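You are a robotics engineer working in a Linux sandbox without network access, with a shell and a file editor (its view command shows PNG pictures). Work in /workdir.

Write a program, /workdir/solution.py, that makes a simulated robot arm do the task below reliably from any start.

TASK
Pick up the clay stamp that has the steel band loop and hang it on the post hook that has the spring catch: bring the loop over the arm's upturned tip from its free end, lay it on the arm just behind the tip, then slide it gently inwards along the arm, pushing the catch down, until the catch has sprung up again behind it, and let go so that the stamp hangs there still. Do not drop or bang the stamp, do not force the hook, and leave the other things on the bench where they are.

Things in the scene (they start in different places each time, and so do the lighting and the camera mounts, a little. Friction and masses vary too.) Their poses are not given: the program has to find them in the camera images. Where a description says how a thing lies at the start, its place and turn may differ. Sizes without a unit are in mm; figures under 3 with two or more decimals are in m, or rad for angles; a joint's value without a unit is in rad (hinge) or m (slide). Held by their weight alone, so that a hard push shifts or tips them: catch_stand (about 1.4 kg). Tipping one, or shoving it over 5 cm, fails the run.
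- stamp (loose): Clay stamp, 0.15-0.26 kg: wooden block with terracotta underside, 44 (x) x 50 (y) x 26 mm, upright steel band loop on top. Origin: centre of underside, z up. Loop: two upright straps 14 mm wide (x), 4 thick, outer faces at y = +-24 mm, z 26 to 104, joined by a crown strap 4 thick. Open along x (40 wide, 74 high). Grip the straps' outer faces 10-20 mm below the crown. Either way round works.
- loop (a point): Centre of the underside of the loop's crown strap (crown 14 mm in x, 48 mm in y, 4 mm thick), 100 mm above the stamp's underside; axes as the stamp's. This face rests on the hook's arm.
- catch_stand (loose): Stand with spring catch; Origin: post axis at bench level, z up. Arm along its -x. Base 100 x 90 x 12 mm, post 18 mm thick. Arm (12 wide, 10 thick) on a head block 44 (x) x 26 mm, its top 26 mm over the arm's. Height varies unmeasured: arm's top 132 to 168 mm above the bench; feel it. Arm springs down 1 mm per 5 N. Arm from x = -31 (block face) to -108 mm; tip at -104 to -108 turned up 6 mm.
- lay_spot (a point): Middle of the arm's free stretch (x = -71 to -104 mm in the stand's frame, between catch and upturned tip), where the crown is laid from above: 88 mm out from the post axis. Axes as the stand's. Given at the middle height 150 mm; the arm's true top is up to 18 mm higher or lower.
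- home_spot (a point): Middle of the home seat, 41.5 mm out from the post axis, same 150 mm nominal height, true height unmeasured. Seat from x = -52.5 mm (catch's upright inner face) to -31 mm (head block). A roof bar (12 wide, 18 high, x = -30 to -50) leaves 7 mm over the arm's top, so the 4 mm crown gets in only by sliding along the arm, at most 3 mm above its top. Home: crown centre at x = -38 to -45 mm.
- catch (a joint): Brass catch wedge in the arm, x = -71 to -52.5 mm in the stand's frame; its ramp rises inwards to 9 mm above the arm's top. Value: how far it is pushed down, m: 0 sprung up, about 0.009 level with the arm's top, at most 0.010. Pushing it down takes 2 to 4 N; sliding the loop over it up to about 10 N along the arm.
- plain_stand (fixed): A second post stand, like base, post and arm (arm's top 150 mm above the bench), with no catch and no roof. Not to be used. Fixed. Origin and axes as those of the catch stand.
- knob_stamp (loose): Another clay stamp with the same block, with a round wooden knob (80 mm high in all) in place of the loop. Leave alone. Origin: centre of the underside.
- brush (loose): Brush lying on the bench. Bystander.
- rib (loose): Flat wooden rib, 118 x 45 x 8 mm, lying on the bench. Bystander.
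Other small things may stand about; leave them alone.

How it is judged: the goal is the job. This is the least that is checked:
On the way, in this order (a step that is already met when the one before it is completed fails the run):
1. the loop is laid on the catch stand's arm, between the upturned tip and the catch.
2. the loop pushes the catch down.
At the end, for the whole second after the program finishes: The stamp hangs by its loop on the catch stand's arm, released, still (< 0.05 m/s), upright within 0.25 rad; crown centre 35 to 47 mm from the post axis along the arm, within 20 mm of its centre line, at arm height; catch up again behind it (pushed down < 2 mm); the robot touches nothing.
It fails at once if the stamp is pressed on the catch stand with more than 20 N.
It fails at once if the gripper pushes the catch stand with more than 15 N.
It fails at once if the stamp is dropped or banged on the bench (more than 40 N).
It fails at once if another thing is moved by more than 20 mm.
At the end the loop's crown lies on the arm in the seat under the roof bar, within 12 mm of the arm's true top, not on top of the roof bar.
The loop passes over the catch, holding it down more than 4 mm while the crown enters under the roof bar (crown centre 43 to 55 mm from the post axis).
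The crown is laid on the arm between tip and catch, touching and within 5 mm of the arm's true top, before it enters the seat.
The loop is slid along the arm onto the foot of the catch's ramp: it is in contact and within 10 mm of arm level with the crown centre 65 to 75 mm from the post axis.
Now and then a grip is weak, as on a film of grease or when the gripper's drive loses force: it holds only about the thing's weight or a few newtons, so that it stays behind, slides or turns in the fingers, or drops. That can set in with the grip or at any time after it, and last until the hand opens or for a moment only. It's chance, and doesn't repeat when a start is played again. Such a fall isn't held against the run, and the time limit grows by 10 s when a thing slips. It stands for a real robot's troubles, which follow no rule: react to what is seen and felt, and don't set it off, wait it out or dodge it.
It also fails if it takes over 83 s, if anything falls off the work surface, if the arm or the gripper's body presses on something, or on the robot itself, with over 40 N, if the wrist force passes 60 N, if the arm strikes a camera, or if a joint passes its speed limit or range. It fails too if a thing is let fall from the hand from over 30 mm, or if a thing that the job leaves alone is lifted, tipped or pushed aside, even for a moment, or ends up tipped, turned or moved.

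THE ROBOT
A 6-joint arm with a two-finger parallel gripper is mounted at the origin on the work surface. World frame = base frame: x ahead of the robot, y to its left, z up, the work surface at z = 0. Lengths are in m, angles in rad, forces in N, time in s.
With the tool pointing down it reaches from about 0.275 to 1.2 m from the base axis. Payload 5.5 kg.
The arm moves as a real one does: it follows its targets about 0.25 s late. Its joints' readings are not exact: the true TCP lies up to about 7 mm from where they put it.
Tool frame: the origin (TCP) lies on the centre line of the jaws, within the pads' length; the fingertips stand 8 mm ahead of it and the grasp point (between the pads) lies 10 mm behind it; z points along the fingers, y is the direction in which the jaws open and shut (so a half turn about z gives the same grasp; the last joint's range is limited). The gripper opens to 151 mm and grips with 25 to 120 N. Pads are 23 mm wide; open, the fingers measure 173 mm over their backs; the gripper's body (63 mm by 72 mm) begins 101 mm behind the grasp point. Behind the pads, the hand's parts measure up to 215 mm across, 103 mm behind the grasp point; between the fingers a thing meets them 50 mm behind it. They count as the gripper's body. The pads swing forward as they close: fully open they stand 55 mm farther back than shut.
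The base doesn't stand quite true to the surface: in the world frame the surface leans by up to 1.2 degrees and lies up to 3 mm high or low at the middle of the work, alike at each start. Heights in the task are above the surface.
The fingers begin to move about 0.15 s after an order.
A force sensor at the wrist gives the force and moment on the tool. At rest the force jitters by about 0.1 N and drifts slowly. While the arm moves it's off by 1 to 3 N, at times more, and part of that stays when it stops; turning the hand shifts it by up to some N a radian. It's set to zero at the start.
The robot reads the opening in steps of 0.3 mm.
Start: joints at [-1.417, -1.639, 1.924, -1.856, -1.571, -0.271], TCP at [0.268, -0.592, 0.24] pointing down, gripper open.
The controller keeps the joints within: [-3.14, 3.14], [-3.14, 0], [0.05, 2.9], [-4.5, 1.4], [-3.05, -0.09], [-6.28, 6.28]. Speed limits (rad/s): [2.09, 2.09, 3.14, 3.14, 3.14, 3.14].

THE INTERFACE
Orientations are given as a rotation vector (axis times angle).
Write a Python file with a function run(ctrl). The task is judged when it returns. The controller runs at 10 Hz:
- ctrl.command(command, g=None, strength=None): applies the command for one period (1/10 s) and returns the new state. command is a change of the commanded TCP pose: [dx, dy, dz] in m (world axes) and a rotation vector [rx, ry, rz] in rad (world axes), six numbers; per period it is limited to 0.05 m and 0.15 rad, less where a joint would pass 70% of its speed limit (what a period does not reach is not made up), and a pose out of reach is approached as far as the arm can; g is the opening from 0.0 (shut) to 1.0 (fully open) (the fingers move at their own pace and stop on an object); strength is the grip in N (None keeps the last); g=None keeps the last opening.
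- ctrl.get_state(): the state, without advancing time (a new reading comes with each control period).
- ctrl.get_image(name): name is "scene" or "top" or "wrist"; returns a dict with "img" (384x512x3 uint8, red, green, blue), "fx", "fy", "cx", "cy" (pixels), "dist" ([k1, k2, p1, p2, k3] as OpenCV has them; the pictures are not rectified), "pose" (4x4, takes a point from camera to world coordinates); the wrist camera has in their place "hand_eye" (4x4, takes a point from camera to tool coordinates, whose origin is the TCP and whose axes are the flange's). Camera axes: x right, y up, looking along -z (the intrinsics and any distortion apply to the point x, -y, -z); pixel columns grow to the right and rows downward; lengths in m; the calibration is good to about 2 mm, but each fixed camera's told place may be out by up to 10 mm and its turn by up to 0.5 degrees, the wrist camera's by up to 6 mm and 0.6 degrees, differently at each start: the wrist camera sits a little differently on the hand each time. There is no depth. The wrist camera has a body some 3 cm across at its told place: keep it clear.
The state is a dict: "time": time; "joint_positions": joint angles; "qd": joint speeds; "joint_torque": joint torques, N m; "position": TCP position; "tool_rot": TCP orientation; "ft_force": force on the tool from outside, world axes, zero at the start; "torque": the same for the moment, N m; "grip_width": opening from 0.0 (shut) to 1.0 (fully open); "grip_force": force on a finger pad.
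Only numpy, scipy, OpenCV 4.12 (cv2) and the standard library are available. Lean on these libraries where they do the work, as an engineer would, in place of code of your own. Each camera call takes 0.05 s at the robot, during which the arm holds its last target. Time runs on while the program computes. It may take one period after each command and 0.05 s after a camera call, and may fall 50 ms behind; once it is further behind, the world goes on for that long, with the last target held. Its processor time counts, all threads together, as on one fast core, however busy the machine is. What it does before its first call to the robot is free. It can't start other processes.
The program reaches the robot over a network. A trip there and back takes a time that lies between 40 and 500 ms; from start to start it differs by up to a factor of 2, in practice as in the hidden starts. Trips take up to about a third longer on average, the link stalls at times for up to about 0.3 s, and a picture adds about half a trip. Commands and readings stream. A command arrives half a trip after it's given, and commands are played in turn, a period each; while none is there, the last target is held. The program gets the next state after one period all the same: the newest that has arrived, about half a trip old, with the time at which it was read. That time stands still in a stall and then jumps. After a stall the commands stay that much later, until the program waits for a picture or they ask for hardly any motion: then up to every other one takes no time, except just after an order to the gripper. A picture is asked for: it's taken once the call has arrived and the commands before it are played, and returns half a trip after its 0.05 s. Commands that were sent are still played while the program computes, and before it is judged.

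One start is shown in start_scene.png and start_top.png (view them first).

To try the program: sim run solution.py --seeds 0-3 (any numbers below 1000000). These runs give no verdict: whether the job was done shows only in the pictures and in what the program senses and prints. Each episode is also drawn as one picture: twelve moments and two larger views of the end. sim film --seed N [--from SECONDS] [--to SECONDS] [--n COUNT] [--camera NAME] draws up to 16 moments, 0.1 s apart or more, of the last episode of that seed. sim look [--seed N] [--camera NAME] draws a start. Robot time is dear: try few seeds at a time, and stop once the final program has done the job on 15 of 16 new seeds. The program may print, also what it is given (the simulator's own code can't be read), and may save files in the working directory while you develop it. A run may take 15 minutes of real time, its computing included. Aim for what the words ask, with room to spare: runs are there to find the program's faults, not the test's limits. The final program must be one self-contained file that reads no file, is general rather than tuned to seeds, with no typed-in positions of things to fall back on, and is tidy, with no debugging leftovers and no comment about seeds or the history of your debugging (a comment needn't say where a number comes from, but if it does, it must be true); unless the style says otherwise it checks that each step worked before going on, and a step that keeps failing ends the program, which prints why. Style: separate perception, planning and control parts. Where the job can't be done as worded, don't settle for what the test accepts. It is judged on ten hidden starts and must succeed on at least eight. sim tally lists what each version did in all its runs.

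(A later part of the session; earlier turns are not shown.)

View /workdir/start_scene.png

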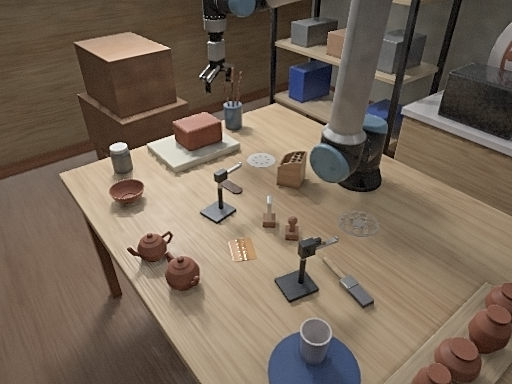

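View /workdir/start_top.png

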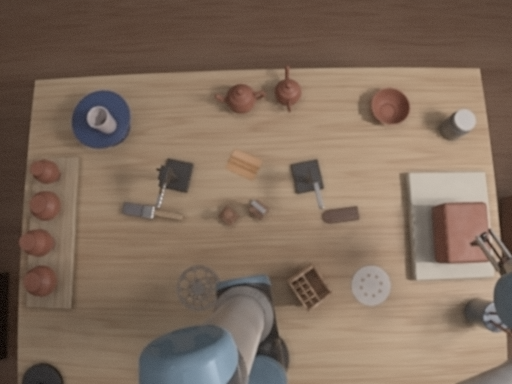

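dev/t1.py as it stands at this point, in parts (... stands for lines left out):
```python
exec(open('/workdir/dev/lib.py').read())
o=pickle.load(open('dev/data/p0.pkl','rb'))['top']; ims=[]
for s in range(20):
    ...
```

```bash
cd /workdir; python3 - <<'E'
exec(open('/workdir/dev/lib.py').read())
ims=[]
for n,ts in (('0.3400_1',(22.5,25.5,29.3)),('0.3136_1',(27.5,30,33.6))):
    shots,log=pickle.load(open(f'/workdir/dev/data/r_{n}.pkl','rb'))
    for t in ts:
        s=min(shots,key=lambda s:abs(s['state']['time']-t)); ims.append(cv2.resize(s['img'][:300,100:440,::-1],None,fx=2,fy=2,interpolation=cv2.INTER_CUBIC))
sheet(ims,3)
E
sim film --seed 13 --from 19.8 --to 21.3 --n 16 --camera wrist; sim film --seed 16 --from 24.3 --to 25.8 --n 16 --camera wrist; ls -t pics | head -3
```

View /workdir/dev/v.png

```text
picture: /workdir/pics/part_2_13.png
picture: /workdir/pics/part_3_16.png
part_3_16.png
part_2_13.png
film_24_16.png
```

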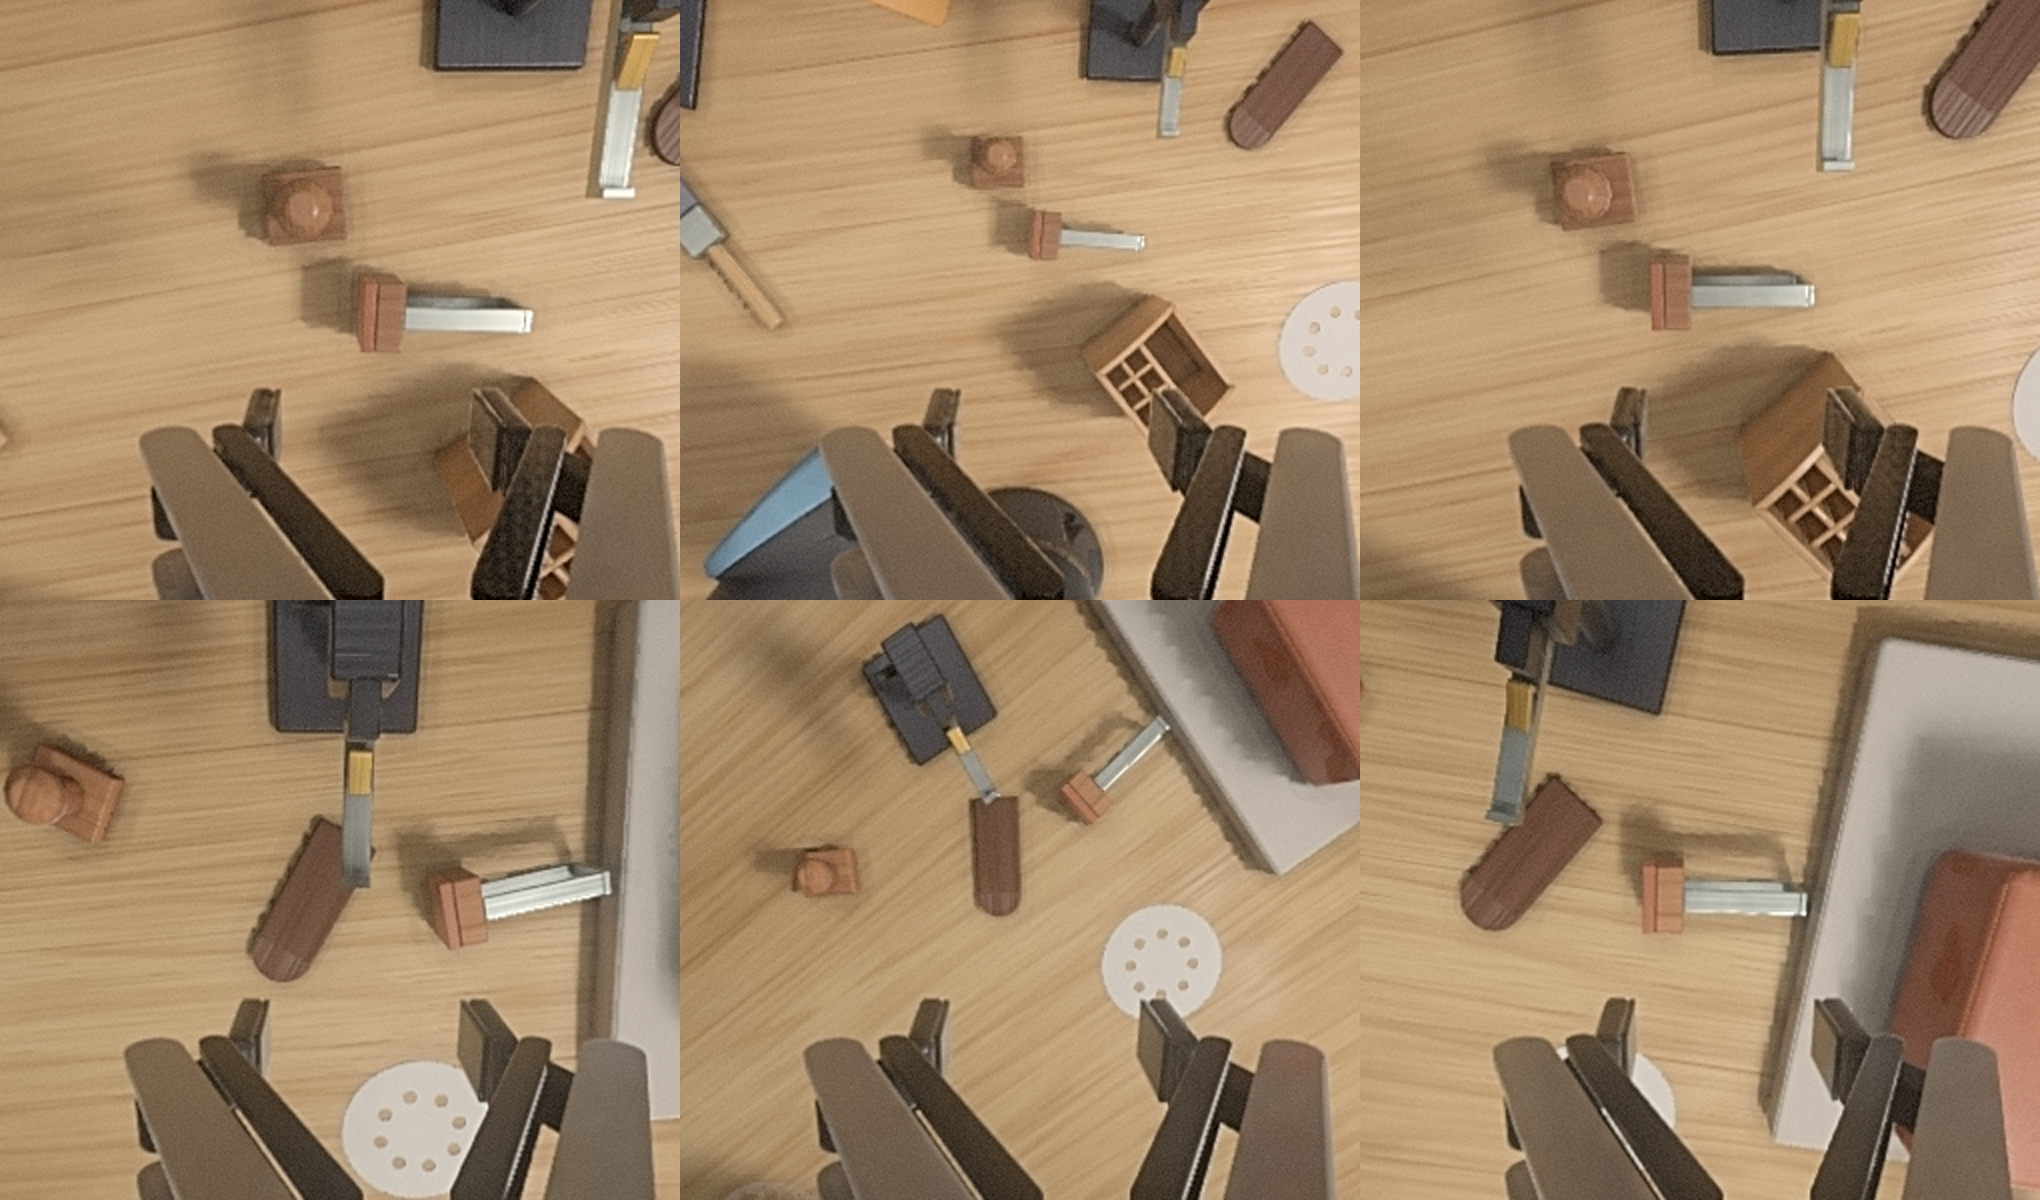

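```bash
cd /workdir; cat > dev/t11.py <<'E'
exec(open('/workdir/dev/lib.py').read())
def tri(t,views,pivot,others=(),slack=[.01,.01,1e-5,1e-5,1e-5,.1,1e-5]):
    for _ in range(2):
        A=np.zeros((3,3));b=np.zeros(3)
        for v in views:
            p=refine(t,[v],slack,others,pivot).at(*pivot); d=p-v.pose[:3,3]; d/=np.linalg.norm(d); M=np.eye(3)-np.outer(d,d); A+=M; b+=M@p
        t=replace(t,pose=moved(t.pose,np.linalg.solve(A,b)-t.at(*pivot)))
    return t
CR=Model(1.5*MM,steel=[box((-7,7),(-24,24),(103.9,104))]); BL=Model(1.5*MM,wood=[BLOCK])
HD=Model(2*MM,raised=[box((-31,13),(-13,13),(175.9,176)),box((-50,-31),(-6,6),(174.9,175))]); BS=Model(3*MM,steel=[box((-36,64),(-45,45),(11.9,12))]); AR=Model(1*MM,raised=[box((-104,-71),(-6,6),(149.9,150))])
ims=[]
for n,touch in (('0.3400_1',3.8),('0.3136_1',5.2),('0.3054_1',2.5),('0.3154_1',3.4)):
    shots,V,o,st=load(n); s=find_stamps(o,0)[0]
    ok=[x for x in shots if x['name']=='wrist' and abs(x['state']['position'][2]-.23)<.006 and np.abs(x['state']['qd']).max()<.015 and x['state']['time']>4]
    sv=[V(x['state']['time']) for x in ok[:2]]; vs=[V(x['state']['time']) for x in ok[2:4]]
    s=fit_standing_stamp(fit_standing_stamp(s,vs[1:],st),vs,st); z=s.at()[2]; S=st[0]; zs=S.at()[2]
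    print(n,touch,'stamp',[round((tri(replace(s,model=m),vs,p,ot).at()[2]-z)*1e3,1) for m,p,ot in ((STAMP,(0,0,.07),()),(CR,(0,0,.104),()),(BL,(0,0,.02),[s]))],
      'stand',[round((tri(replace(S,model=m),sv,(x,0,h),ot,[.01,.01,1e-5,1e-5,1e-5,.01,1e-5]).at()[2]-zs)*1e3,1) for m,x,h,ot in ((HD,-.02,.176+S.lift,()),(AR,-.088,.15+S.lift,()),(BS,.014,.012,[Thing(Model(1,raised=[box((-31,13),(-13,13),(136,176))]),S.pose,S.lift)]))])
    ims+=[draw(v,[s],(s.at(0,0,.07),80,60),S=10) for v in vs]
sheet(ims,2)
E
python3 dev/t11.py
```

View /workdir/dev/v.png

```text
0.3400_1 3.8 stamp [np.float64(-4.3), np.float64(-0.3), np.float64(-9.5)] stand [np.float64(0.0), np.float64(2.7), np.float64(-0.8)]
0.3136_1 5.2 stamp [np.float64(-1.6), np.float64(-1.7), np.float64(0.4)] stand [np.float64(0.2), np.float64(2.8), np.float64(-0.3)]
0.3054_1 2.5 stamp [np.float64(-8.4), np.float64(-2.2), np.float64(-6.3)] stand [np.float64(-0.4), np.float64(1.0), np.float64(-10.6)]
0.3154_1 3.4 stamp [np.float64(-1.0), np.float64(-1.1), np.float64(-7.2)] stand [np.float64(0.0), np.float64(1.9), np.float64(-2.6)]
```

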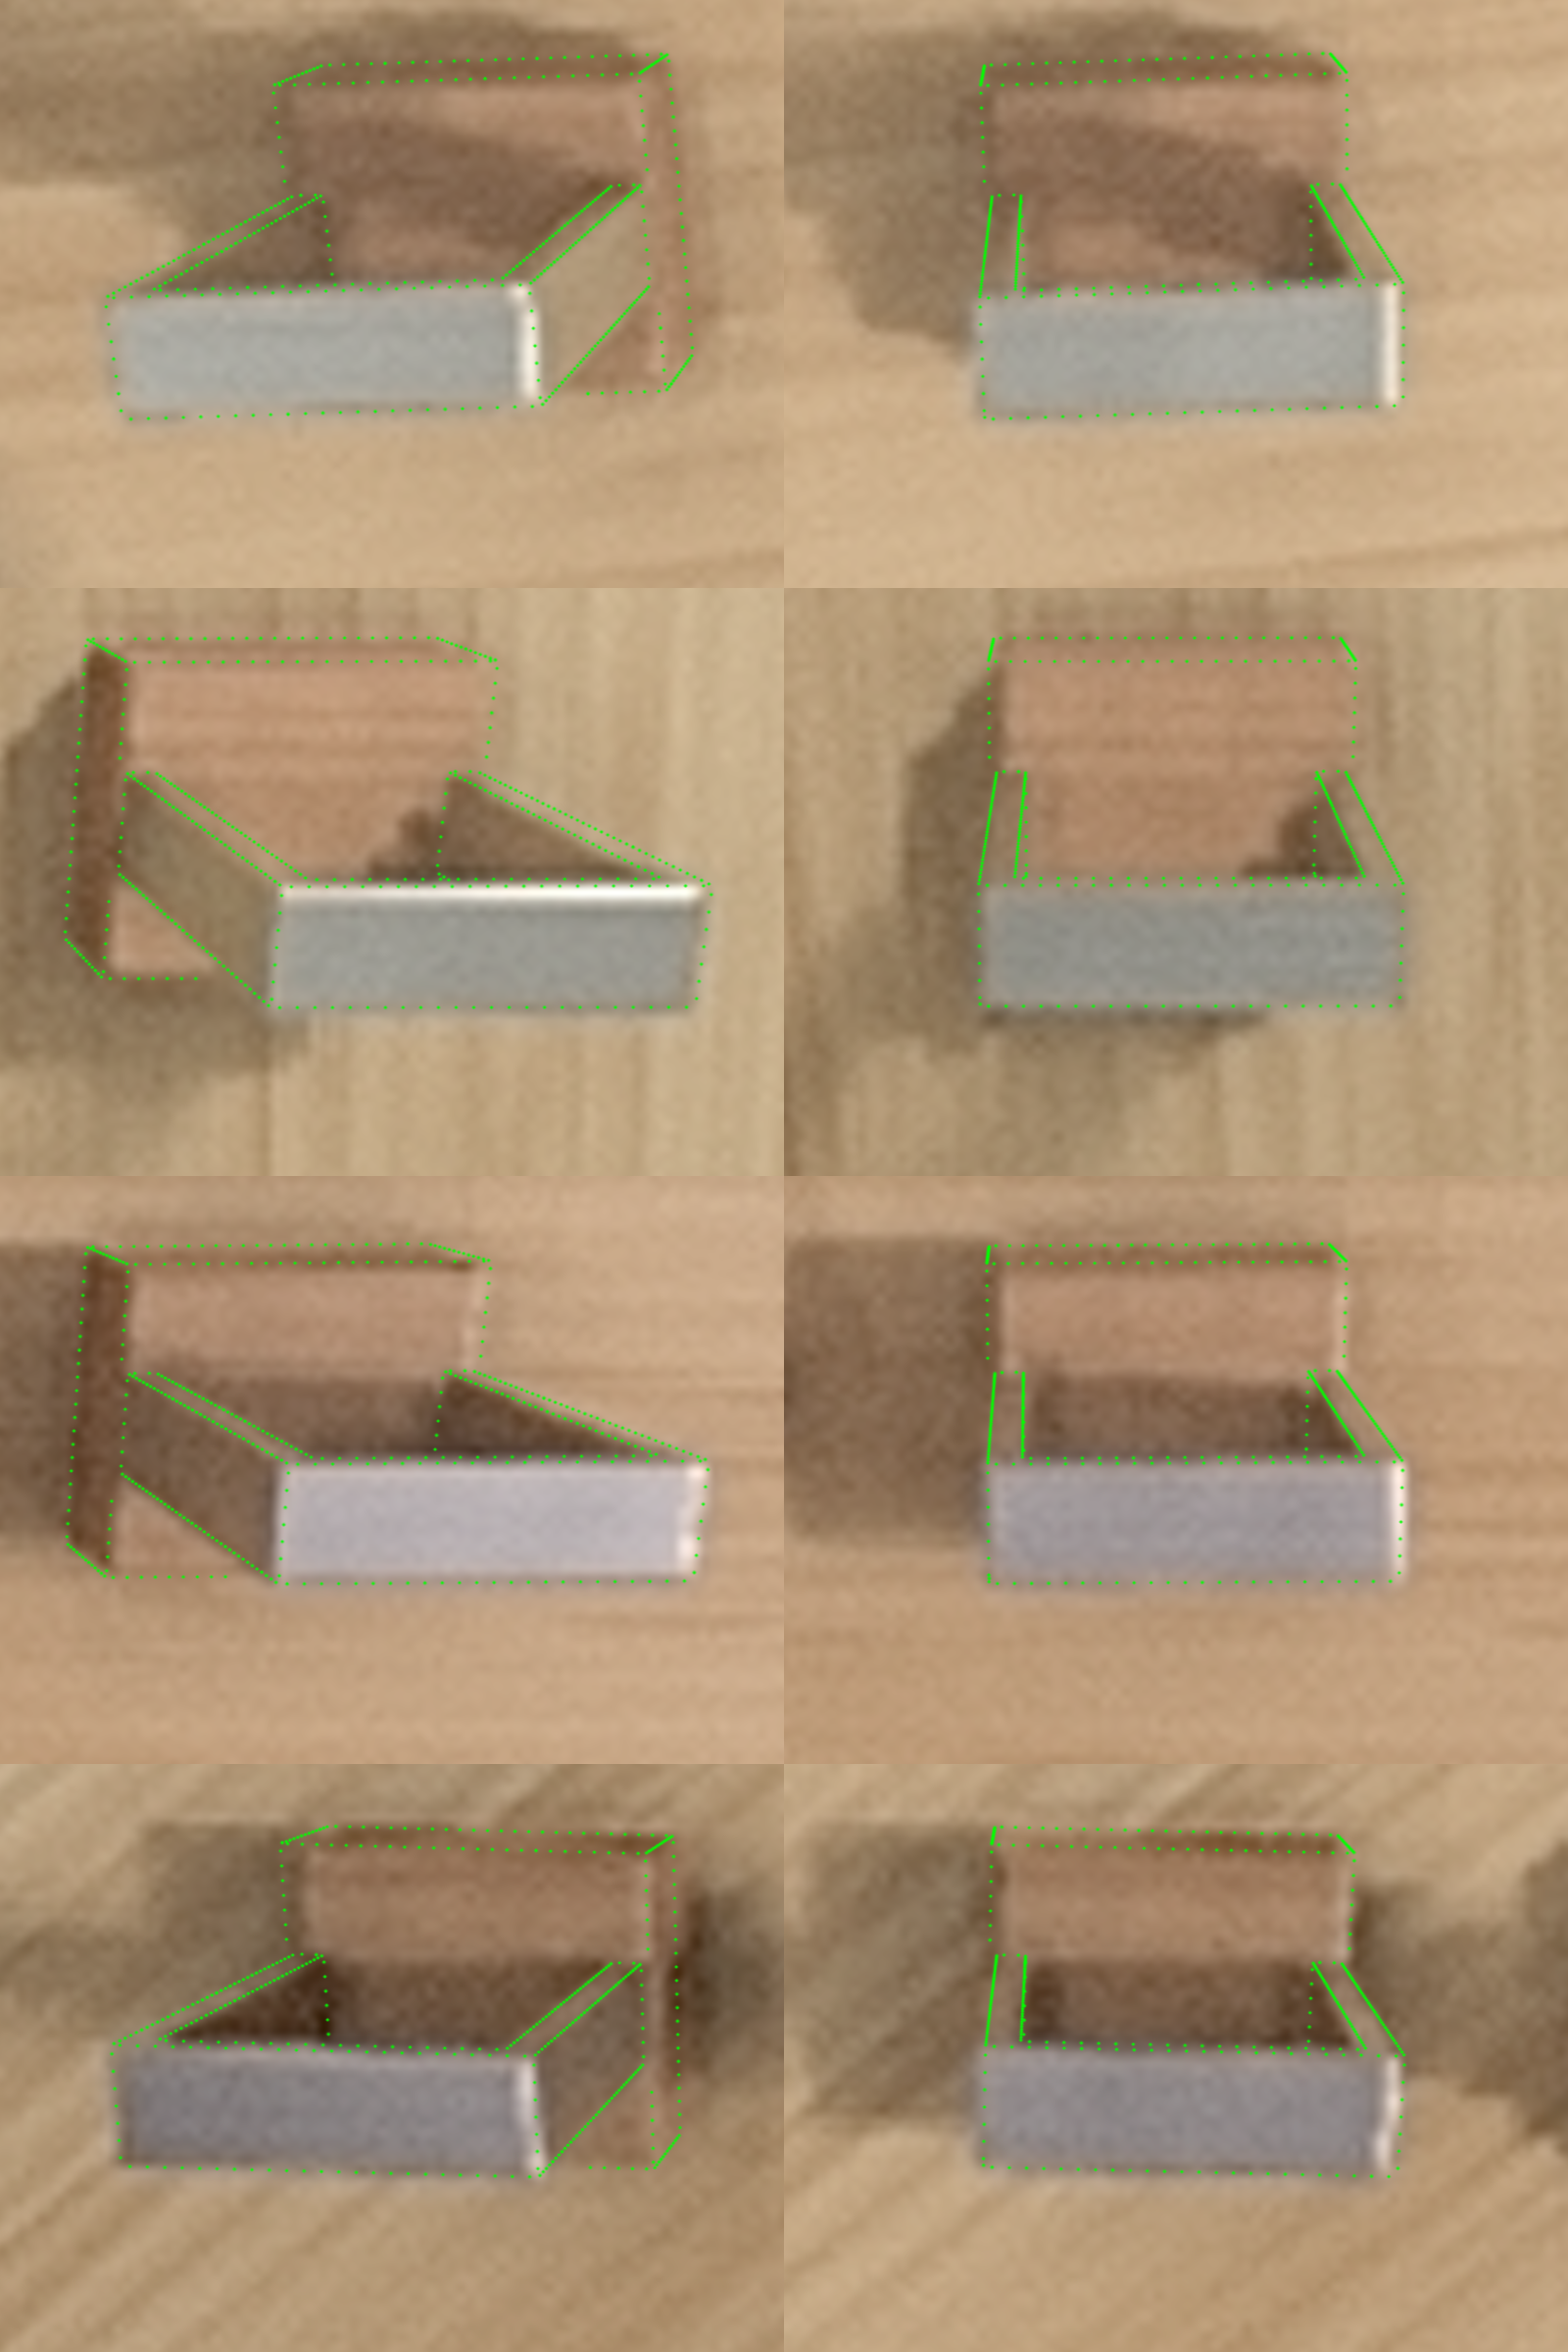

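```bash
cd /workdir; python3 - <<'E'
exec(open('/workdir/dev/ed.py').read())
sub('p1_perc',("(136, 176)","(136, 174.5)"),("(157, 175)","(157, 173.5)"),("(160, 162)","(158.5, 160.5)"),
("def stand_model(step, with_catch):\n",'def stand_model(step, with_catch):\n    """A stand as it shows in the pictures, with its arm at the nominal height."""\n'))
sub('p2_plan',("CARRY_LIFT = 55 * MM         # low, yet clear of flat things even if the stamp slides down","CARRY_LIFT = 42 * MM         # clear of flat things, yet low so that a fall does little harm"),
("TIP_X - 42 * MM","TIP_X - 37 * MM"),("[stand], [])) > 3 * MM","[stand], [])) > 4.5 * MM"))
cut('p2_plan','    vias = np.c_[vias',None,'''    length = sum(np.linalg.norm(vias[:, :2] - end[:2, 3], axis=1) for end in (start, goal))
    routes = [[]] + [[pose_of(via, Rotation.from_matrix(end[:3, :3]))]
                     for via in vias[np.argsort(length)[:40]] for end in (goal, start)]
    low, over_knob, over_all = start[2, 3] + np.array([0.0, 0.062, 0.19])
    for z, wanted in ((low, 18 * MM), (over_knob, 12 * MM), (low, 8 * MM), (over_all, 2 * MM)):
        for route in routes:
            path = [at_height(pose, z) for pose in (start, *route, goal)] + [goal]
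            if hand.clearance([start, *path], obstacles) >= min(wanted, max(at_ends - 2 * MM, 2 * MM)):
                return path
    raise StepFailed("there is no clear path to the hook")


''')
cut('p2_plan','def survey_centres','def stand_viewpoints','''def survey_centres(stands):
    """The middle between the stands' arms first, then the bench around it."""
    middle = np.mean([stand.at(-0.07) for stand in stands], axis=0)
    return within_reach(middle + np.array([[0, 0, 0], [-0.14, 0, 0], [-0.07, 0.2, 0], [-0.07, -0.2, 0]]))


''')
cut('p3_ctrl','class Slipped','class Blocked','''class BadGrip(Exception):
    """The fingers do not hold the stamp as they should; it must be gripped anew."""


class StampLost(BadGrip):
    """The stamp is out of the fingers."""


''')
sub('p3_ctrl',('raise Slipped("the stamp has left','raise StampLost("the stamp has left'),("raise Slipped(","raise BadGrip("),
("    def step(self, target",'''    @property
    def grips_firmly(self):
        return self.state["grip_force"] > 0.8 * GRIP_FORCE

    def step(self, target'''))
cut('p3_ctrl','    def move(self','    def wait_until','''    def move(self, *path, speed=0.45, limit=15.0, opening=None, settle=4):
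        """Moves smoothly through the poses; backs off and gives up if the force changes by `limit`."""
        free, resisted = np.array(self.state["ft_force"]), 0
        for goal in path:
            start = self.target
            distance, angle = separation(start, goal)
            if distance < 0.05 * MM and angle < 1e-3:
                continue
            duration = max(1.5 * distance / speed, 1.5 * angle / TURN_RATE, np.sqrt(2.7 * distance / speed))
            for u in np.linspace(0, 1, 2 + int(duration / PERIOD))[1:]:
                self.step(between(start, goal, u * u * (3 - 2 * u)), opening)
                opening = None
                resisted = resisted + 1 if np.linalg.norm(self.state["ft_force"] - free) > limit else 0
                if resisted == 2:
                    met = tool_pose(self.state)
                    for share in (0.3, 0.5, 1.0):
                        self.step(between(self.target, met, share))
                    raise Blocked("the hand met something in its way")
        if settle:
            self.hold(settle)

''')
sub('p3_ctrl',("GRIP_FORCE = 40.0\n","TURN_RATE = 1.1              # rad/s\nGRIP_FORCE = 40.0\n"),("REST_FORCE = 2.5             # about the stamp's weight","REST_FORCE = 2.5             # N on the arm while sliding, about the stamp's weight"))
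E
cat > dev/p4_job.py <<'E'
# ======================================================================================
# The job
# ======================================================================================

ATTEMPTS = 4
TIME_LIMIT = 83.0
CHECK_X = -61 * MM           # crown on the catch, just before it goes under the roof bar
UNDER_ROOF_X = -52 * MM      # from here on the crown is not drawn back: the catch may be up
SEATED_X = -44.5 * MM        # from here on the crown is behind the catch
STAMP_SEEN = 0.25            # least score of a believable fit of the stamp
def D(p): return Rotation.from_matrix(p[:3,:3]).as_euler('xyz',degrees=True).round(1)  #DBG


class Job:
    def __init__(self, ctrl):
        self.arm, self.cameras = Arm(ctrl), Cameras(ctrl)
        self.stands = []             # the catch stand first, once it is known
        self.knob_stamps = []        # all that may be the knob stamp
        self.bare_bench = None       # places over which a detour may lead
        self.held = None             # the stamp's pose in the tool frame

    @property
    def stand(self):
        return self.stands[0]

    @property
    def held_stamp(self):
        return Thing(STAMP, self.arm.target @ self.held)

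    def say(self, text):
        print(f"{self.arm.state['time']:5.1f} s  {text}")

    def obstacles(self, stamp):
        """Points to keep clear of; nothing else stands where the stamp is."""
        self.knob_stamps = [k for k in self.knob_stamps if flat_distance(k.at(), stamp.at()) > 0.05]
        return obstacle_points(self.stands, self.knob_stamps)

    def rise(self):
        self.arm.move(at_height(self.arm.target, max(SAFE_Z, self.arm.target[2, 3])), speed=0.25, settle=0)

    def views_from(self, poses, opening=None):
        views = []
        for pose in poses:
            self.arm.move(pose, opening=opening)
            views.append(self.cameras.look())
        return views

    # ---- finding things ---------------------------------------------------------------

    def survey(self):
        """Finds the stands; returns a picture of the bench between them."""
        top, at_start = self.cameras.top(), self.cameras.wrist()
        stands = find_stands(top)
        if len(stands) < 2 or stands[1].score < 0.05:
            raise StepFailed("the two stands were not found in the top picture")
        self.arm.move(survey_pose(survey_centres(stands)[0]))
        view = self.cameras.wrist()
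        self.cameras.calibrate([at_start, view])
        self.say("top " + str([round(float(s.score), 2) for s in stands]))  #DBG
        stands = [fit_rough_stand(stand, view) for stand in stands]
        self.stands = sorted(stands, key=lambda stand: -catch_evidence(stand, [view]))
        self.say("stands " + str([(round(float(s.score), 2), round(catch_evidence(s, [view]))) for s in self.stands]))  #DBG
        return view

    def measure_catch_stand(self):
        """Measures the likelier stand in stereo, and the other one if the first has no catch."""
        for _ in range(2):
            views = self.views_from(stand_viewpoints(self.stand, self.arm.target))
            stand = fit_catch_stand(self.stand, views)
            self.say(f" {stand.score:.2f} {catch_evidence(stand, views):.0f} {D(stand.pose)}")  #DBG
            if stand.score > 0.25 and catch_evidence(stand, views) > 15:
                self.stands[0] = stand
                self.say(f"catch stand at {stand.at().round(3)}, arm's top at z = {stand.on_arm(LAY_X)[2]:.3f}")
                return
            self.stands.reverse()
        raise StepFailed("neither stand shows a catch")

    def find_on_bench(self, centres, overview=None):
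        """Looks for the stamp around each centre in turn; returns it and its grip, with the hand above it."""
        bench_z, tried = self.stand.at()[2], []
        for centre in centres:
            if overview is None:
                self.rise()
                overview, = self.views_from([survey_pose(centre)])
            self.knob_stamps += [k for k in find_knob_stamps(overview, bench_z) if k.score > 0.35]
            for stamp in find_stamps(overview, bench_z)[:2]:
                is_new = all(flat_distance(stamp.at(), place) > 0.03 for place in tried)
                if stamp.score > 0.15 and is_new and flat_distance(stamp.at(), centre) < 0.33:
                    self.say(f"stamp {stamp.score:.2f} knobs " + str([(k.at().round(3)[:2], round(k.score, 2)) for k in self.knob_stamps]))  #DBG
                    tried.append(stamp.at())
                    found = self.close_in_on(stamp)
                    if found:
                        return found
            overview = None
        raise StepFailed("the loop stamp was not found standing on the bench; if it fell, it may lie on its side")

    def close_in_on(self, stamp):
        """Measures a candidate in stereo, then from close by; returns it and its grip, or None."""
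        self.rise()
        heading = yaw_of(grip_pose(stamp, yaw_of(self.stand.pose)))
        views = self.views_from(stamp_viewpoints(stamp, heading, self.arm.target), APPROACH_OPENING)
        stamp = fit_standing_stamp(fit_standing_stamp(stamp, views[1:], self.stands), views, self.stands)
        self.say(f"high {stamp.at().round(4)} {stamp.score:.2f}")  #DBG
        if stamp.score < STAMP_SEEN:
            return None
        plain = track_stand(self.stands[1], views[1], [stamp])
        if plain.score > 0.3:
            self.stands[1] = plain
        tilt = plan_grip_tilt(stamp, heading, self.obstacles(stamp))
        before = backed_off(grip_pose(stamp, heading, tilt), PREGRASP_BACK)
        self.arm.move(at_height(before, SAFE_Z), before, speed=0.3)
        stamp = fit_standing_stamp(stamp, [self.cameras.look()], self.stands)
        self.say(f"low {stamp.at().round(4)} {stamp.score:.2f} tilt {tilt} {D(stamp.pose)}")  #DBG
        if stamp.score < STAMP_SEEN:
            return None
        self.say(f"stamp at {stamp.at().round(3)}")
        stamp = replace(stamp, pose=upright(stamp.at(*CROWN) - CROWN, yaw_of(stamp.pose)))
        return stamp, grip_pose(stamp, heading, tilt)

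    def find_on_arm(self, view, may_have_fallen):
        """The stamp and its crown's place along the arm if it hangs there, else None."""
        if flat_distance(view.tool[:3, 3], self.stand.on_arm(LAY_X)) > 0.09:
            return None
        self.stands[0] = track_stand(self.stand, view, [])
        stamp = fit_hanging_stamp(self.stand, view)
        self.say(f"hanging {crown_along_arm(stamp, self.stand, view)/MM:.1f} {stamp.score:.2f} {D(np.linalg.inv(self.stand.pose)@stamp.pose)}")  #DBG
        rivals = find_stamps(view, self.stand.at()[2]) if may_have_fallen else []
        if stamp.score < max([STAMP_SEEN, *(rival.score for rival in rivals)]):
            return None
        return stamp, crown_along_arm(stamp, self.stand, view)

    def find_again_on_bench(self, stamp, grip, view):
        """The stamp and its grip after a slip: where it was gripped, or wherever it fell."""
        hand = view.tool[:3, 3]
        if flat_distance(hand, grip[:3, 3]) < 0.05:
            seen = fit_standing_stamp(stamp, [view], self.stands)
            self.say(f"again {seen.at().round(4)} {seen.score:.2f}")  #DBG
            if seen.score > 1.3 * STAMP_SEEN:
                seen = replace(seen, pose=upright([*seen.at(*CROWN)[:2], stamp.at()[2]], yaw_of(seen.pose)))
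                return seen, seen.pose @ np.linalg.inv(stamp.pose) @ grip
        return self.find_on_bench([hand, survey_centres(self.stands)[0]])

    def check_hold(self, resting, at_stand=True, may_have_turned=True):
        """Measures the held stamp anew; returns its shift in the fingers and its crown's place along the arm."""
        for _ in range(2):
            view = self.cameras.look()
            expected = Thing(STAMP, view.tool @ self.held)
            if at_stand:
                self.stands[0] = track_stand(self.stand, view, [expected])
            stamp = fit_held_stamp(expected, view, self.stands, resting)
            if stamp.score > STAMP_SEEN:
                break
            self.say(f"score {stamp.score:.2f}")  #DBG
            self.arm.hold(3)         # time for the fingers to tell if it is gone
        else:
            if resting:
                raise BadGrip("the stamp is not seen between the fingers")
            stamp = expected
        shift = np.linalg.norm((stamp.at(*CROWN) - expected.at(*CROWN)) @ expected.pose[:3, [0, 2]])
        if may_have_turned or shift > 0.8 * MM:
            self.held = np.linalg.inv(view.tool) @ stamp.pose
        h = np.linalg.inv(view.tool) @ stamp.pose; self.say(f"held {(apply(h, CROWN)/MM).round(1)} {D(POINT_DOWN@h)} s {stamp.score:.2f} shift {shift/MM:.1f} crown {crown_along_arm(stamp, self.stand, view)/MM:.1f} stand {(self.stand.on_arm(LAY_X)/MM).round(1)} {self.stand.score:.2f} grip {self.arm.state['grip_force']:.1f}")  #DBG
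        return shift, crown_along_arm(stamp, self.stand, view)

    # ---- handling the stamp -----------------------------------------------------------

    def grip(self, stamp, grip):
        try:
            self.arm.move(backed_off(grip, 38 * MM), grip, speed=0.1, limit=8.0, settle=2)
        except Blocked:
            raise BadGrip("the fingers met something on the way to the straps") from None
        if stamp.pose[:3, 0] @ grip[:3, 0] < 0:
            stamp = turned(stamp, [np.pi])[0]
        self.held = np.linalg.inv(grip) @ stamp.pose
        self.arm.grip()

    def lift(self):
        """Lifts the stamp off the bench; puts it back if the fingers do not hold it firmly."""
        bench_z = self.held_stamp.at()[2]
        self.arm.move(moved(self.arm.target, CARRY_LIFT * UP), speed=0.12, limit=25.0)
        shift, _ = self.check_hold(resting=False, at_stand=False)
        if shift > 5 * MM or not self.arm.grips_firmly:
            gap = self.held_stamp.at()[2] - bench_z - (2 * MM + 0.15 * shift)
            self.arm.move(moved(self.arm.target, -max(0.0, gap) * UP), speed=0.08, settle=2)
            raise BadGrip("the fingers did not hold the lifted stamp firmly")

    def thread(self):
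        """Carries the stamp to the hook and brings the loop over the tip."""
        obstacles = self.obstacles(self.held_stamp)
        above = threading_height(self.stand, self.held, self.knob_stamps)
        staging = crown_at(self.stand, self.held, STAGING_X, above)
        path = plan_carry(self.arm.target, staging, self.held, obstacles, self.bare_bench)
        self.say(f"path {[p[:3,3].round(3) for p in path[1:-1]]} above {above:.3f}")  #DBG
        self.arm.move(*path, speed=0.17, limit=8.0)
        for tries_left in (1, 0):
            self.check_hold(resting=False)
            staging, over_arm = (crown_at(self.stand, self.held, x, above) for x in (STAGING_X, LAY_X))
            try:
                self.arm.move(staging, over_arm, speed=0.06, limit=5.0, settle=0)
                break
            except Blocked:
                self.arm.move(staging, speed=0.06, limit=25.0)
                if not tries_left:
                    raise
        self.arm.move(crown_at(self.stand, self.held, LAY_X, OVER_TIP), speed=0.06, limit=5.0, settle=0)

    def lay(self):
        """Lays the crown on the arm's free stretch; returns its place and the force reading in free air."""
        seen_z = crown_at(self.stand, self.held, LAY_X, 0.0)[2, 3]
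        free = self.arm.touch_down(seen_z)
        if free is None:
            raise BadGrip("the crown did not meet the arm")
        self.arm.hold(4)
        early = self.arm.target[2, 3] - seen_z
        self.say(f"crown laid on the arm, {early / MM:+.1f} mm from the height seen")
        # One picture leaves the crown's depth along the line of sight open; the touch has settled it.
        sight = apply(self.held, CROWN) - self.cameras.hand_eye[:3, 3]
        self.held = moved(self.held, -early * sight / (self.arm.target[2, :3] @ sight))
        _, x = self.check_hold(resting=True)
        off_centre = np.linalg.norm(apply(self.held, GRIP_POINT) - GRASP_POINT)
        if off_centre > 8 * MM or not self.arm.grips_firmly or not fits_at_home(self.stand, self.held):
            self.square_up()
            raise BadGrip("the stamp is not held well enough to pass the catch")
        return x, free

    def lay_again(self):
        """Like `lay`, for a stamp that was gripped where it hung; leaves it there if it is nearly home."""
        free = self.arm.hold(2) - REST_FORCE * UP
        if not self.arm.grips_firmly:
            raise BadGrip("the fingers did not close firmly")
        _, x = self.check_hold(resting=True)
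        if x > UNDER_ROOF_X:
            return x, free
        if abs(x - LAY_X) > 5 * MM:
            self.slide(LAY_X - x, free)
            self.check_hold(resting=True)
        self.arm.move(crown_at(self.stand, self.held, LAY_X, 5 * MM), speed=0.03, limit=10.0, settle=2)
        return self.lay()

    def slide(self, distance, free):
        """Slides the crown along the arm; says whether that went without undue force."""
        gentle = self.arm.slide(self.stand.pose[:3, 0] * distance, free)
        self.arm.hold(4)
        return gentle

    def slide_home(self, x, free):
        """Slides the crown over the catch into the seat, looking on the way that it comes along."""
        for goal in (CHECK_X, HOME_X, HOME_X):
            if x > goal - 2 * MM:
                continue
            gentle = self.slide(goal - x, free)
            shift, x = self.check_hold(resting=True, may_have_turned=False)
            if x < UNDER_ROOF_X and (shift > 2 * MM or not gentle):
                self.slide(LAY_X - x, free)
                self.square_up()
                raise BadGrip("the crown stayed behind at the catch")
        self.square_up()

    def square_up(self):
        """Turns the stamp upright about its crown, so that it does not swing when let go."""
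        square = square_to(self.stand, self.held_stamp.at(*CROWN)) @ np.linalg.inv(self.held)
        if separation(self.arm.target, square)[1] > 0.015:
            self.say("squaring")  #DBG
            self.arm.move(square, speed=0.015, limit=25.0, settle=3)

    def let_go(self):
        self.arm.release(APPROACH_OPENING)
        self.arm.move(backed_off(self.arm.target, PREGRASP_BACK), speed=0.12, limit=10.0)

    def wait_until_still(self, stamp, view):
        """Watches the hanging stamp until several pictures in a row show it unchanged."""
        calm = 0
        while self.arm.state["time"] < TIME_LIMIT + 8:      # a swing comes of a slip, which adds time
            before, view = view, self.cameras.look()
            print(f"{motion_between(stamp, before, view):.1f}", end=" ")  #DBG
            calm = calm + 1 if motion_between(stamp, before, view) < 1.6 else 0
            if calm >= (7 if self.arm.state["time"] < TIME_LIMIT - 4 else 2):
                return True
        return False

    # ---- the whole job ----------------------------------------------------------------

    def attempt(self, stamp, grip, on_arm):
        """One try, from gripping the stamp to letting it go; says whether it got out of the fingers."""
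        lost = False
        try:
            self.grip(stamp, grip)
            if on_arm:
                self.slide_home(*self.lay_again())
            else:
                self.lift()
                self.thread()
                self.slide_home(*self.lay())
        except BadGrip as trouble:
            self.say(f"{trouble}; gripping anew")
            lost = isinstance(trouble, StampLost)
        self.let_go()
        return lost

    def run(self):
        overview = self.survey()
        self.measure_catch_stand()
        self.bare_bench = bare_bench(overview, self.stand.at()[2])
        stamp, grip = self.find_on_bench(survey_centres(self.stands), overview)
        hanging = None
        for _ in range(ATTEMPTS):
            lost = self.attempt(stamp, grip, on_arm=hanging is not None)
            view = self.cameras.look()
            hanging = self.find_on_arm(view, may_have_fallen=lost)
            if hanging is None:
                stamp, grip = self.find_again_on_bench(stamp, grip, view)
                continue
            stamp, x = hanging
            if x > SEATED_X:
                still = "still" if self.wait_until_still(stamp, view) else "but it is not yet still"
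                self.say(f"the stamp hangs behind the catch, {-x / MM:.1f} mm from the post axis, {still}")
                return
            stamp = replace(stamp, pose=square_to(self.stand, stamp.at(*CROWN)))
            grip = grip_pose(stamp, yaw_of(self.stand.pose))
        raise StepFailed(f"the stamp was not home after {ATTEMPTS} attempts")


def run(ctrl):
    try:
        Job(ctrl).run()
    except StepFailed as reason:
        print(f"stopped: {reason}")
E
python3 - <<'E'
exec(open('/workdir/dev/ed.py').read())
cut('p1_perc','def crown_on_stand','def bare_bench','''def crown_along_arm(stamp, stand, view):
    """The crown's x in the stand's frame, taking it to lie at the arm's level."""
    eye, crown = (apply(np.linalg.inv(stand.pose), p) for p in (view.pose[:3, 3], stamp.at(*CROWN)))
    return eye[0] + (crown[0] - eye[0]) * (NOMINAL_ARM_Z + stand.lift - eye[2]) / (crown[2] - eye[2])


''')
sub('p0_head',("def yaw_of","def flat_distance(a, b):\n    return np.hypot(a[0] - b[0], a[1] - b[1])\n\n\ndef yaw_of"))
E
python3 dev/t9.py 0.3054_0 0.3154_0 0.3409_0 0.3374_0 0.3186_0 0.3257_1 0.3136_0 0.3400_0 0.3153_0
echo '{}' > dev/inject.json; sh dev/build.sh; sim run dev/rec.py --seeds 100-105 2>&1 | tail -190
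```

```text
0.3054_0 0.0 0.024 [array([ 0.485, -0.003,  0.114]), array([0.36 , 0.04 , 0.114]), array([0.457, 0.174, 0.114]), array([0.457, 0.174, 0.148])] 0.0197 0.19 [0.65, 0.49]
0.3154_0 0.0 0.024 [array([0.561, 0.01 , 0.18 ]), array([ 0.485, -0.281,  0.18 ]), array([ 0.485, -0.281,  0.17 ])] 0.0143 0.61 [0.75, 0.48, 0.41]
0.3409_0 0.0 0.024 [array([ 0.595, -0.182,  0.175]), array([0.48 , 0.   , 0.175]), array([0.486, 0.142, 0.175]), array([0.486, 0.142, 0.133])] 0.0136 0.82 [0.84, 0.81]
0.3374_0 0.2 0.024 [array([0.516, 0.193, 0.111]), array([0.46 , 0.241, 0.111]), array([0.46 , 0.241, 0.146])] 0.0036 0.04 [0.61, 0.55, 0.54]
0.3186_0 0.4 0.024 [array([ 0.586, -0.179,  0.116]), array([ 0.52 , -0.2  ,  0.116]), array([ 0.548, -0.248,  0.116]), array([ 0.548, -0.248,  0.149])] 0.0081 0.06 [0.5, 0.43]
0.3257_1 0.0 0.024 [array([0.456, 0.09 , 0.113]), array([0.44 , 0.24 , 0.113]), array([0.483, 0.357, 0.113]), array([0.483, 0.357, 0.161])] 0.0199 0.08 [0.73, 0.6]
0.3136_0 0.0 0.024938072334341695 [array([ 0.453, -0.022,  0.18 ]), array([ 0.408, -0.313,  0.18 ]), array([ 0.408, -0.313,  0.165])] 0.0082 0.77 [0.8, 0.53, 0.41]
0.3400_0 0.0 0.024 [array([0.455, 0.155, 0.118]), array([ 0.32 , -0.04 ,  0.118]), array([ 0.383, -0.147,  0.118]), array([ 0.383, -0.147,  0.17 ])] 0.0224 0.21 [0.82, 0.46]
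0.3153_0 0.0 0.024 [array([0.42 , 0.026, 0.112]), array([0.36 , 0.12 , 0.112]), array([0.471, 0.389, 0.112]), array([0.471, 0.389, 0.162])] 0.0188 0.32 [0.84, 0.71]
seed 100: ran (45.39 s, 2.11 s of it while the program computed)
  peaks (forces smoothed over 0.04 s; joint_speed as a share of its limit): {'wrist_N': 7.81, 'joint_speed': 0.39}
  printed:
      3.7 s  top [0.24, 0.19]
      3.7 s  stands [(0.44, 31), (0.47, 7)]
      7.5 s   0.40 35 [ -1.   -0.  -18.7]
      7.5 s  catch stand at [ 0.572  0.251 -0.004], arm's top at z = 0.135
      7.8 s  stamp 0.45 knobs [(array([ 0.517, -0.077]), 0.8), (array([ 0.495, -0.351]), 0.56), (array([0.515, 0.17 ]), 0.55)]
     12.6 s  high [ 0.5149  0.1643 -0.002 ] 0.46
     14.7 s  low [ 0.5136  0.1648 -0.002 ] 0.51 tilt 0.0 [ 0.2  0.4 71.2]
     14.7 s  stamp at [ 0.514  0.165 -0.002]
     19.2 s  held [ -0.   -0.2 -25.5] [ 0.   0.5 -0.1] s 0.78 shift 0.5 crown -27.1 stand [489.  281.1 135. ] 0.40 grip 42.1
     19.2 s  path [array([0.44 , 0.24 , 0.115]), array([0.433, 0.3  , 0.115])] above 0.024
     24.1 s  held [ -0.   -0.1 -25.3] [ 0.1  0.2 -0.2] s 0.58 shift 0.2 crown -157.9 stand [489.  280.5 135. ] 0.36 grip 41.9
     32.5 s  crown laid on the arm, +1.2 mm from the height seen
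     32.9 s  held [ -0.5  -0.1 -24.2] [ 0.1  0.  -0.2] s 0.52 shift 0.0 crown -87.9 stand [488.7 281.  135. ] 0.45 grip 42.3
     36.8 s  held [ -0.6  -0.1 -24.2] [ 0.1 -0.3 -0.2] s 0.52 shift 0.1 crown -61.2 stand [488.6 281.  134.9] 0.48 grip 42.2
     39.9 s  held [ -0.5  -0.2 -24.2] [ 0.1  0.  -0.2] s 0.43 shift 0.0 crown -41.4 stand [488.7 281.2 134.9] 0.45 grip 41.9
     42.4 s  hanging -41.0 0.48 [ 0.4 -2.1 -0.3]
    1.0 1.2 1.2 1.1 1.3 1.0 1.3  44.0 s  the stamp hangs behind the catch, 41.0 mm from the post axis, still
    rec 0.3328_0
seed 101: ran (44.29 s, 2.13 s of it while the program computed)
  peaks (forces smoothed over 0.04 s; joint_speed as a share of its limit): {'wrist_N': 7.52, 'joint_speed': 0.42}
  printed:
      4.4 s  top [0.36, 0.26]
      4.5 s  stands [(0.55, 37), (0.41, -1)]
      8.3 s   0.51 37 [-0.8  0.6  3.9]
      8.3 s  catch stand at [ 0.544 -0.157  0.   ], arm's top at z = 0.142
      8.6 s  stamp 0.56 knobs [(array([0.463, 0.066]), 0.9), (array([ 0.407, -0.184]), 0.69), (array([ 0.339, -0.359]), 0.48)]
     12.1 s  high [ 0.4094 -0.1847  0.0054] 0.48
     14.3 s  low [ 0.4098 -0.1827  0.0056] 0.59 tilt 0.0 [ 0.1 -0.7 30.4]
     14.3 s  stamp at [ 0.41  -0.183  0.006]
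     19.1 s  held [ -0.    0.1 -25.2] [0.  1.3 0. ] s 0.62 shift 0.2 crown -140.4 stand [ 457.8 -161.4  141.7] 0.51 grip 42.7
     19.1 s  path [array([ 0.399, -0.165,  0.123])] above 0.024
     21.4 s  held [ -0.    0.1 -25.1] [0.  1.5 0.1] s 0.71 shift 0.2 crown -158.1 stand [ 458.6 -160.3  141.7] 0.44 grip 42.7
     30.1 s  crown laid on the arm, +2.8 mm from the height seen
     30.6 s  held [ -1.4   0.5 -22.3] [0.  1.  0.3] s 0.43 shift 0.1 crown -88.8 stand [ 458.3 -160.6  141.6] 0.51 grip 43.0
     34.8 s  held [ -1.5   0.6 -22.3] [0.  0.9 0.4] s 0.51 shift 0.0 crown -61.1 stand [ 458.3 -160.5  141.6] 0.55 grip 42.9
     37.9 s  held [ -1.3   0.5 -22.3] [0.  1.  0.3] s 0.53 shift 0.1 crown -41.5 stand [ 458.5 -160.5  141.5] 0.54 grip 42.7
     40.6 s  hanging -41.3 0.73 [-0.2 -4.3 -0.4]
    1.4 1.4 1.1 1.4 1.1 1.1 0.9  42.9 s  the stamp hangs behind the catch, 41.3 mm from the post axis, still
    rec 0.3180_0
seed 102: ran (52.33 s, 2.45 s of it while the program computed)
  peaks (forces smoothed over 0.04 s; joint_speed as a share of its limit): {'wrist_N': 6.95, 'joint_speed': 0.58}
  printed:
      4.1 s  top [0.31, 0.26]
      4.3 s  stands [(0.57, 38), (0.46, 13)]
      8.4 s   0.51 40 [-0.9  0.2 -8.1]
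      8.4 s  catch stand at [ 0.558  0.202 -0.003], arm's top at z = 0.139
      8.7 s  stamp 0.59 knobs [(array([0.39 , 0.074]), 0.93), (array([ 0.428, -0.176]), 0.77), (array([ 0.478, -0.315]), 0.48)]
     13.7 s  high [ 0.4293 -0.1746  0.0039] 0.70
     16.0 s  low [ 0.4289 -0.1744  0.0039] 0.68 tilt 0.0 [-0.   0.9 47. ]
     16.0 s  stamp at [ 0.429 -0.174  0.004]
     20.8 s  held [  0.    0.  -24.9] [ 0.   1.3 -0.1] s 0.77 shift 0.1 crown -74.9 stand [472.  216.9 139.5] 0.51 grip 41.8
     21.1 s  path [array([0.4  , 0.16 , 0.183]), array([0.414, 0.225, 0.183])] above 0.024
     28.1 s  held [  0.    0.  -24.8] [ 0.   1.2 -0. ] s 0.73 shift 0.1 crown -157.1 stand [472.6 216.9 139.5] 0.42 grip 41.8
     37.6 s  crown laid on the arm, +0.4 mm from the height seen
     38.1 s  held [ -0.2  -0.  -24.4] [ 0.   1.1 -0. ] s 0.58 shift 0.0 crown -87.8 stand [472.4 217.  139.4] 0.50 grip 42.2
     42.1 s  held [ -0.2   0.1 -24.4] [ 0.  1. -0.] s 0.60 shift 0.0 crown -61.4 stand [472.6 217.1 139.4] 0.56 grip 42.2
     45.3 s  held [ -0.2   0.1 -24.4] [0.  1.2 0. ] s 0.57 shift 0.0 crown -41.1 stand [472.2 217.2 139.4] 0.54 grip 41.9
     47.9 s  hanging -41.0 0.69 [-0.1 -5.4 -0.1]
    1.7 3.1 1.2 1.3 1.4 1.3 1.2 1.2 0.9  50.9 s  the stamp hangs behind the catch, 41.0 mm from the post axis, still
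    rec 0.3171_0
seed 103: ran (51.16 s, 2.44 s of it while the program computed)
  peaks (forces smoothed over 0.04 s; joint_speed as a share of its limit): {'wrist_N': 7.17, 'joint_speed': 0.38}
  printed:
      4.1 s  top [0.38, 0.35]
      4.2 s  stands [(0.46, 51), (0.4, 0)]
      8.0 s   0.42 35 [-0.8  0.4 14.5]
      8.0 s  catch stand at [ 0.685 -0.218  0.01 ], arm's top at z = 0.148
      8.3 s  stamp 0.43 knobs [(array([ 0.471, -0.08 ]), 0.81), (array([ 0.814, -0.129]), 0.8), (array([ 0.45 , -0.307]), 0.46), (array([ 0.269, -0.146]), 0.4), (array([ 0.434, -0.262]), 0.39), (array([0.588, 0.139]), 0.36)]
     12.4 s  high [ 0.5919  0.1416 -0.0029] 0.39
     14.7 s  low [ 0.5915  0.14   -0.0028] 0.52 tilt 0.0 [ 0.2  0.5 68.2]
     14.7 s  stamp at [ 0.592  0.14  -0.003]
     19.3 s  held [  0.   -0.3 -25.4] [ 0.   0.6 -0.2] s 0.68 shift 0.4 crown -1.2 stand [ 600.5 -237.9  148.3] 0.42 grip 42.5
     19.7 s  path [array([ 0.52 , -0.16 ,  0.177]), array([ 0.544, -0.253,  0.177])] above 0.024
     26.4 s  held [  0.   -0.1 -24.6] [ 0.1  0.8 -0.1] s 0.67 shift 0.8 crown -156.1 stand [ 599.3 -237.7  148.3] 0.28 grip 42.4
     35.8 s  crown laid on the arm, -0.5 mm from the height seen
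     36.3 s  held [  0.3  -0.  -25.1] [0.1 0.8 0.2] s 0.58 shift 0.0 crown -89.3 stand [ 600.8 -236.7  148.2] 0.35 grip 42.7
     40.3 s  held [  0.2   0.1 -25.1] [0.  0.7 0.3] s 0.66 shift 0.0 crown -60.6 stand [ 600.3 -236.8  148.2] 0.34 grip 42.6
     43.4 s  held [  0.2   0.1 -25.1] [0.1 7.7 0.4] s 0.74 shift 0.0 crown -41.4 stand [ 600.1 -236.   148.2] 0.33 grip 42.4
     43.4 s  squaring
     46.6 s  hanging -40.8 0.66 [ 0.3 -3.1 -0.4]
    1.6 2.7 2.2 2.1 1.2 1.5 1.3 1.0 1.2 1.2 1.1  49.8 s  the stamp hangs behind the catch, 40.8 mm from the post axis, still
    rec 0.3247_0
seed 104: ran (48.91 s, 2.09 s of it while the program computed)
  peaks (forces smoothed over 0.04 s; joint_speed as a share of its limit): {'wrist_N': 8.51, 'joint_speed': 0.39}
  printed:
      3.7 s  top [0.3, 0.26]
      3.8 s  stands [(0.52, 33), (0.47, 11)]
      7.4 s   0.49 33 [ -1.1  -0.1 -15.1]
      7.4 s  catch stand at [ 0.646  0.208 -0.005], arm's top at z = 0.158
      7.7 s  stamp 0.48 knobs [(array([ 0.47 , -0.127]), 0.92), (array([0.419, 0.036]), 0.61), (array([ 0.486, -0.272]), 0.55), (array([ 0.485, -0.312]), 0.45)]
     11.1 s  high [0.4225 0.0381 0.0034] 0.51
     13.2 s  low [0.4239 0.0393 0.0034] 0.56 tilt 0.0 [  0.4  -0.3 157.8]
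     13.2 s  stamp at [0.424 0.039 0.003]
     17.7 s  held [ -0.    0.5 -24.9] [-0.   0.4  0.1] s 0.66 shift 0.1 crown -161.9 stand [561.5 234.2 158.1] 0.49 grip 41.8
     17.7 s  path [array([0.505, 0.25 , 0.121])] above 0.024
     21.2 s  held [  0.    0.7 -24.9] [-0.1  0.4 -0. ] s 0.67 shift 0.1 crown -158.2 stand [561.9 233.9 158.1] 0.38 grip 41.8
     29.1 s  crown laid on the arm, +3.4 mm from the height seen
     29.5 s  held [ -1.7   0.8 -21.5] [-0.  -0.1  0.1] s 0.54 shift 0.1 crown -89.0 stand [561.2 233.8 158.1] 0.54 grip 42.1
     33.5 s  held [ -1.7   0.9 -21.5] [-0.1 -0.1  0.1] s 0.59 shift 0.0 crown -61.1 stand [561.2 234.  158. ] 0.54 grip 42.1
     36.6 s  held [ -1.7   0.8 -21.5] [-0.  -0.1  0. ] s 0.59 shift 0.0 crown -41.4 stand [561.1 234.  158. ] 0.52 grip 41.8
     39.0 s  hanging -40.9 0.69 [ 0.6 -3.2 -0.1]
    2.8 2.1 2.1 2.5 2.5 1.9 2.0 1.3 2.4 2.2 2.2 1.2 1.8 2.0 1.9 1.3 2.0 1.7 1.3 1.6 1.6 1.4 1.5 1.8 1.4 1.2 1.6 1.6 1.5 1.9 1.7 1.4 1.4 1.3 1.2 1.2 1.1 1.1  47.5 s  the stamp hangs behind the catch, 40.9 mm from the post axis, still
    rec 0.3377_0
seed 105: ran (45.48 s, 2.19 s of it while the program computed)
  peaks (forces smoothed over 0.04 s; joint_speed as a share of its limit): {'wrist_N': 7.27, 'joint_speed': 0.36}
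  printed:
      3.5 s  top [0.34, 0.27]
      3.6 s  stands [(0.56, 35), (0.5, 16)]
      7.2 s   0.50 38 [-0.5  0.2  0.5]
      7.2 s  catch stand at [ 0.564  0.215 -0.003], arm's top at z = 0.141
      7.4 s  stamp 0.42 knobs [(array([0.448, 0.115]), 0.51)]
     11.1 s  high [ 0.4791 -0.1697  0.0021] 0.61
     13.4 s  low [ 0.4784 -0.1694  0.0021] 0.69 tilt 0.0 [-0.3  0.8  8.7]
     13.4 s  stamp at [ 0.478 -0.169  0.002]
     18.0 s  held [  0.    0.2 -25.6] [0.  0.6 0.1] s 0.64 shift 0.6 crown -87.9 stand [476.1 215.2 140.9] 0.50 grip 42.3
     18.1 s  path [array([0.36, 0.12, 0.12]), array([0.417, 0.215, 0.12 ])] above 0.024
     23.7 s  held [  0.    0.4 -25.5] [-0.   0.9  0.1] s 0.67 shift 0.0 crown -157.9 stand [477.  214.2 141. ] 0.47 grip 42.3
     32.1 s  crown laid on the arm, +0.0 mm from the height seen
     32.5 s  held [ -0.    0.3 -25.5] [-0.   0.7  0.3] s 0.55 shift 0.0 crown -87.3 stand [476.4 214.3 140.9] 0.57 grip 42.6
     36.3 s  held [ -0.1   0.1 -25.5] [-0.   0.7  0.3] s 0.49 shift 0.1 crown -61.2 stand [476.4 214.5 140.9] 0.61 grip 42.6
     39.3 s  held [ -0.1  -0.1 -25.5] [-0.   0.7  0.1] s 0.47 shift 0.0 crown -41.6 stand [476.4 214.3 140.8] 0.54 grip 42.3
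     41.7 s  hanging -41.3 0.73 [-0.5 -5.3 -0.2]
    1.2 1.0 3.9 1.2 1.1 1.2 1.2 1.0 1.4 1.3  44.1 s  the stamp hangs behind the catch, 41.3 mm from the post axis, still
    rec 0.3129_0
seed 100 drawn, picture: /workdir/pics/film_30_100.png
seed 101 drawn, picture: /workdir/pics/film_30_101.png
seed 102 drawn, picture: /workdir/pics/film_30_102.png
seed 103 drawn, picture: /workdir/pics/film_30_103.png
seed 104 drawn, picture: /workdir/pics/film_30_104.png
seed 105 drawn, picture: /workdir/pics/film_30_105.png
6 run
```

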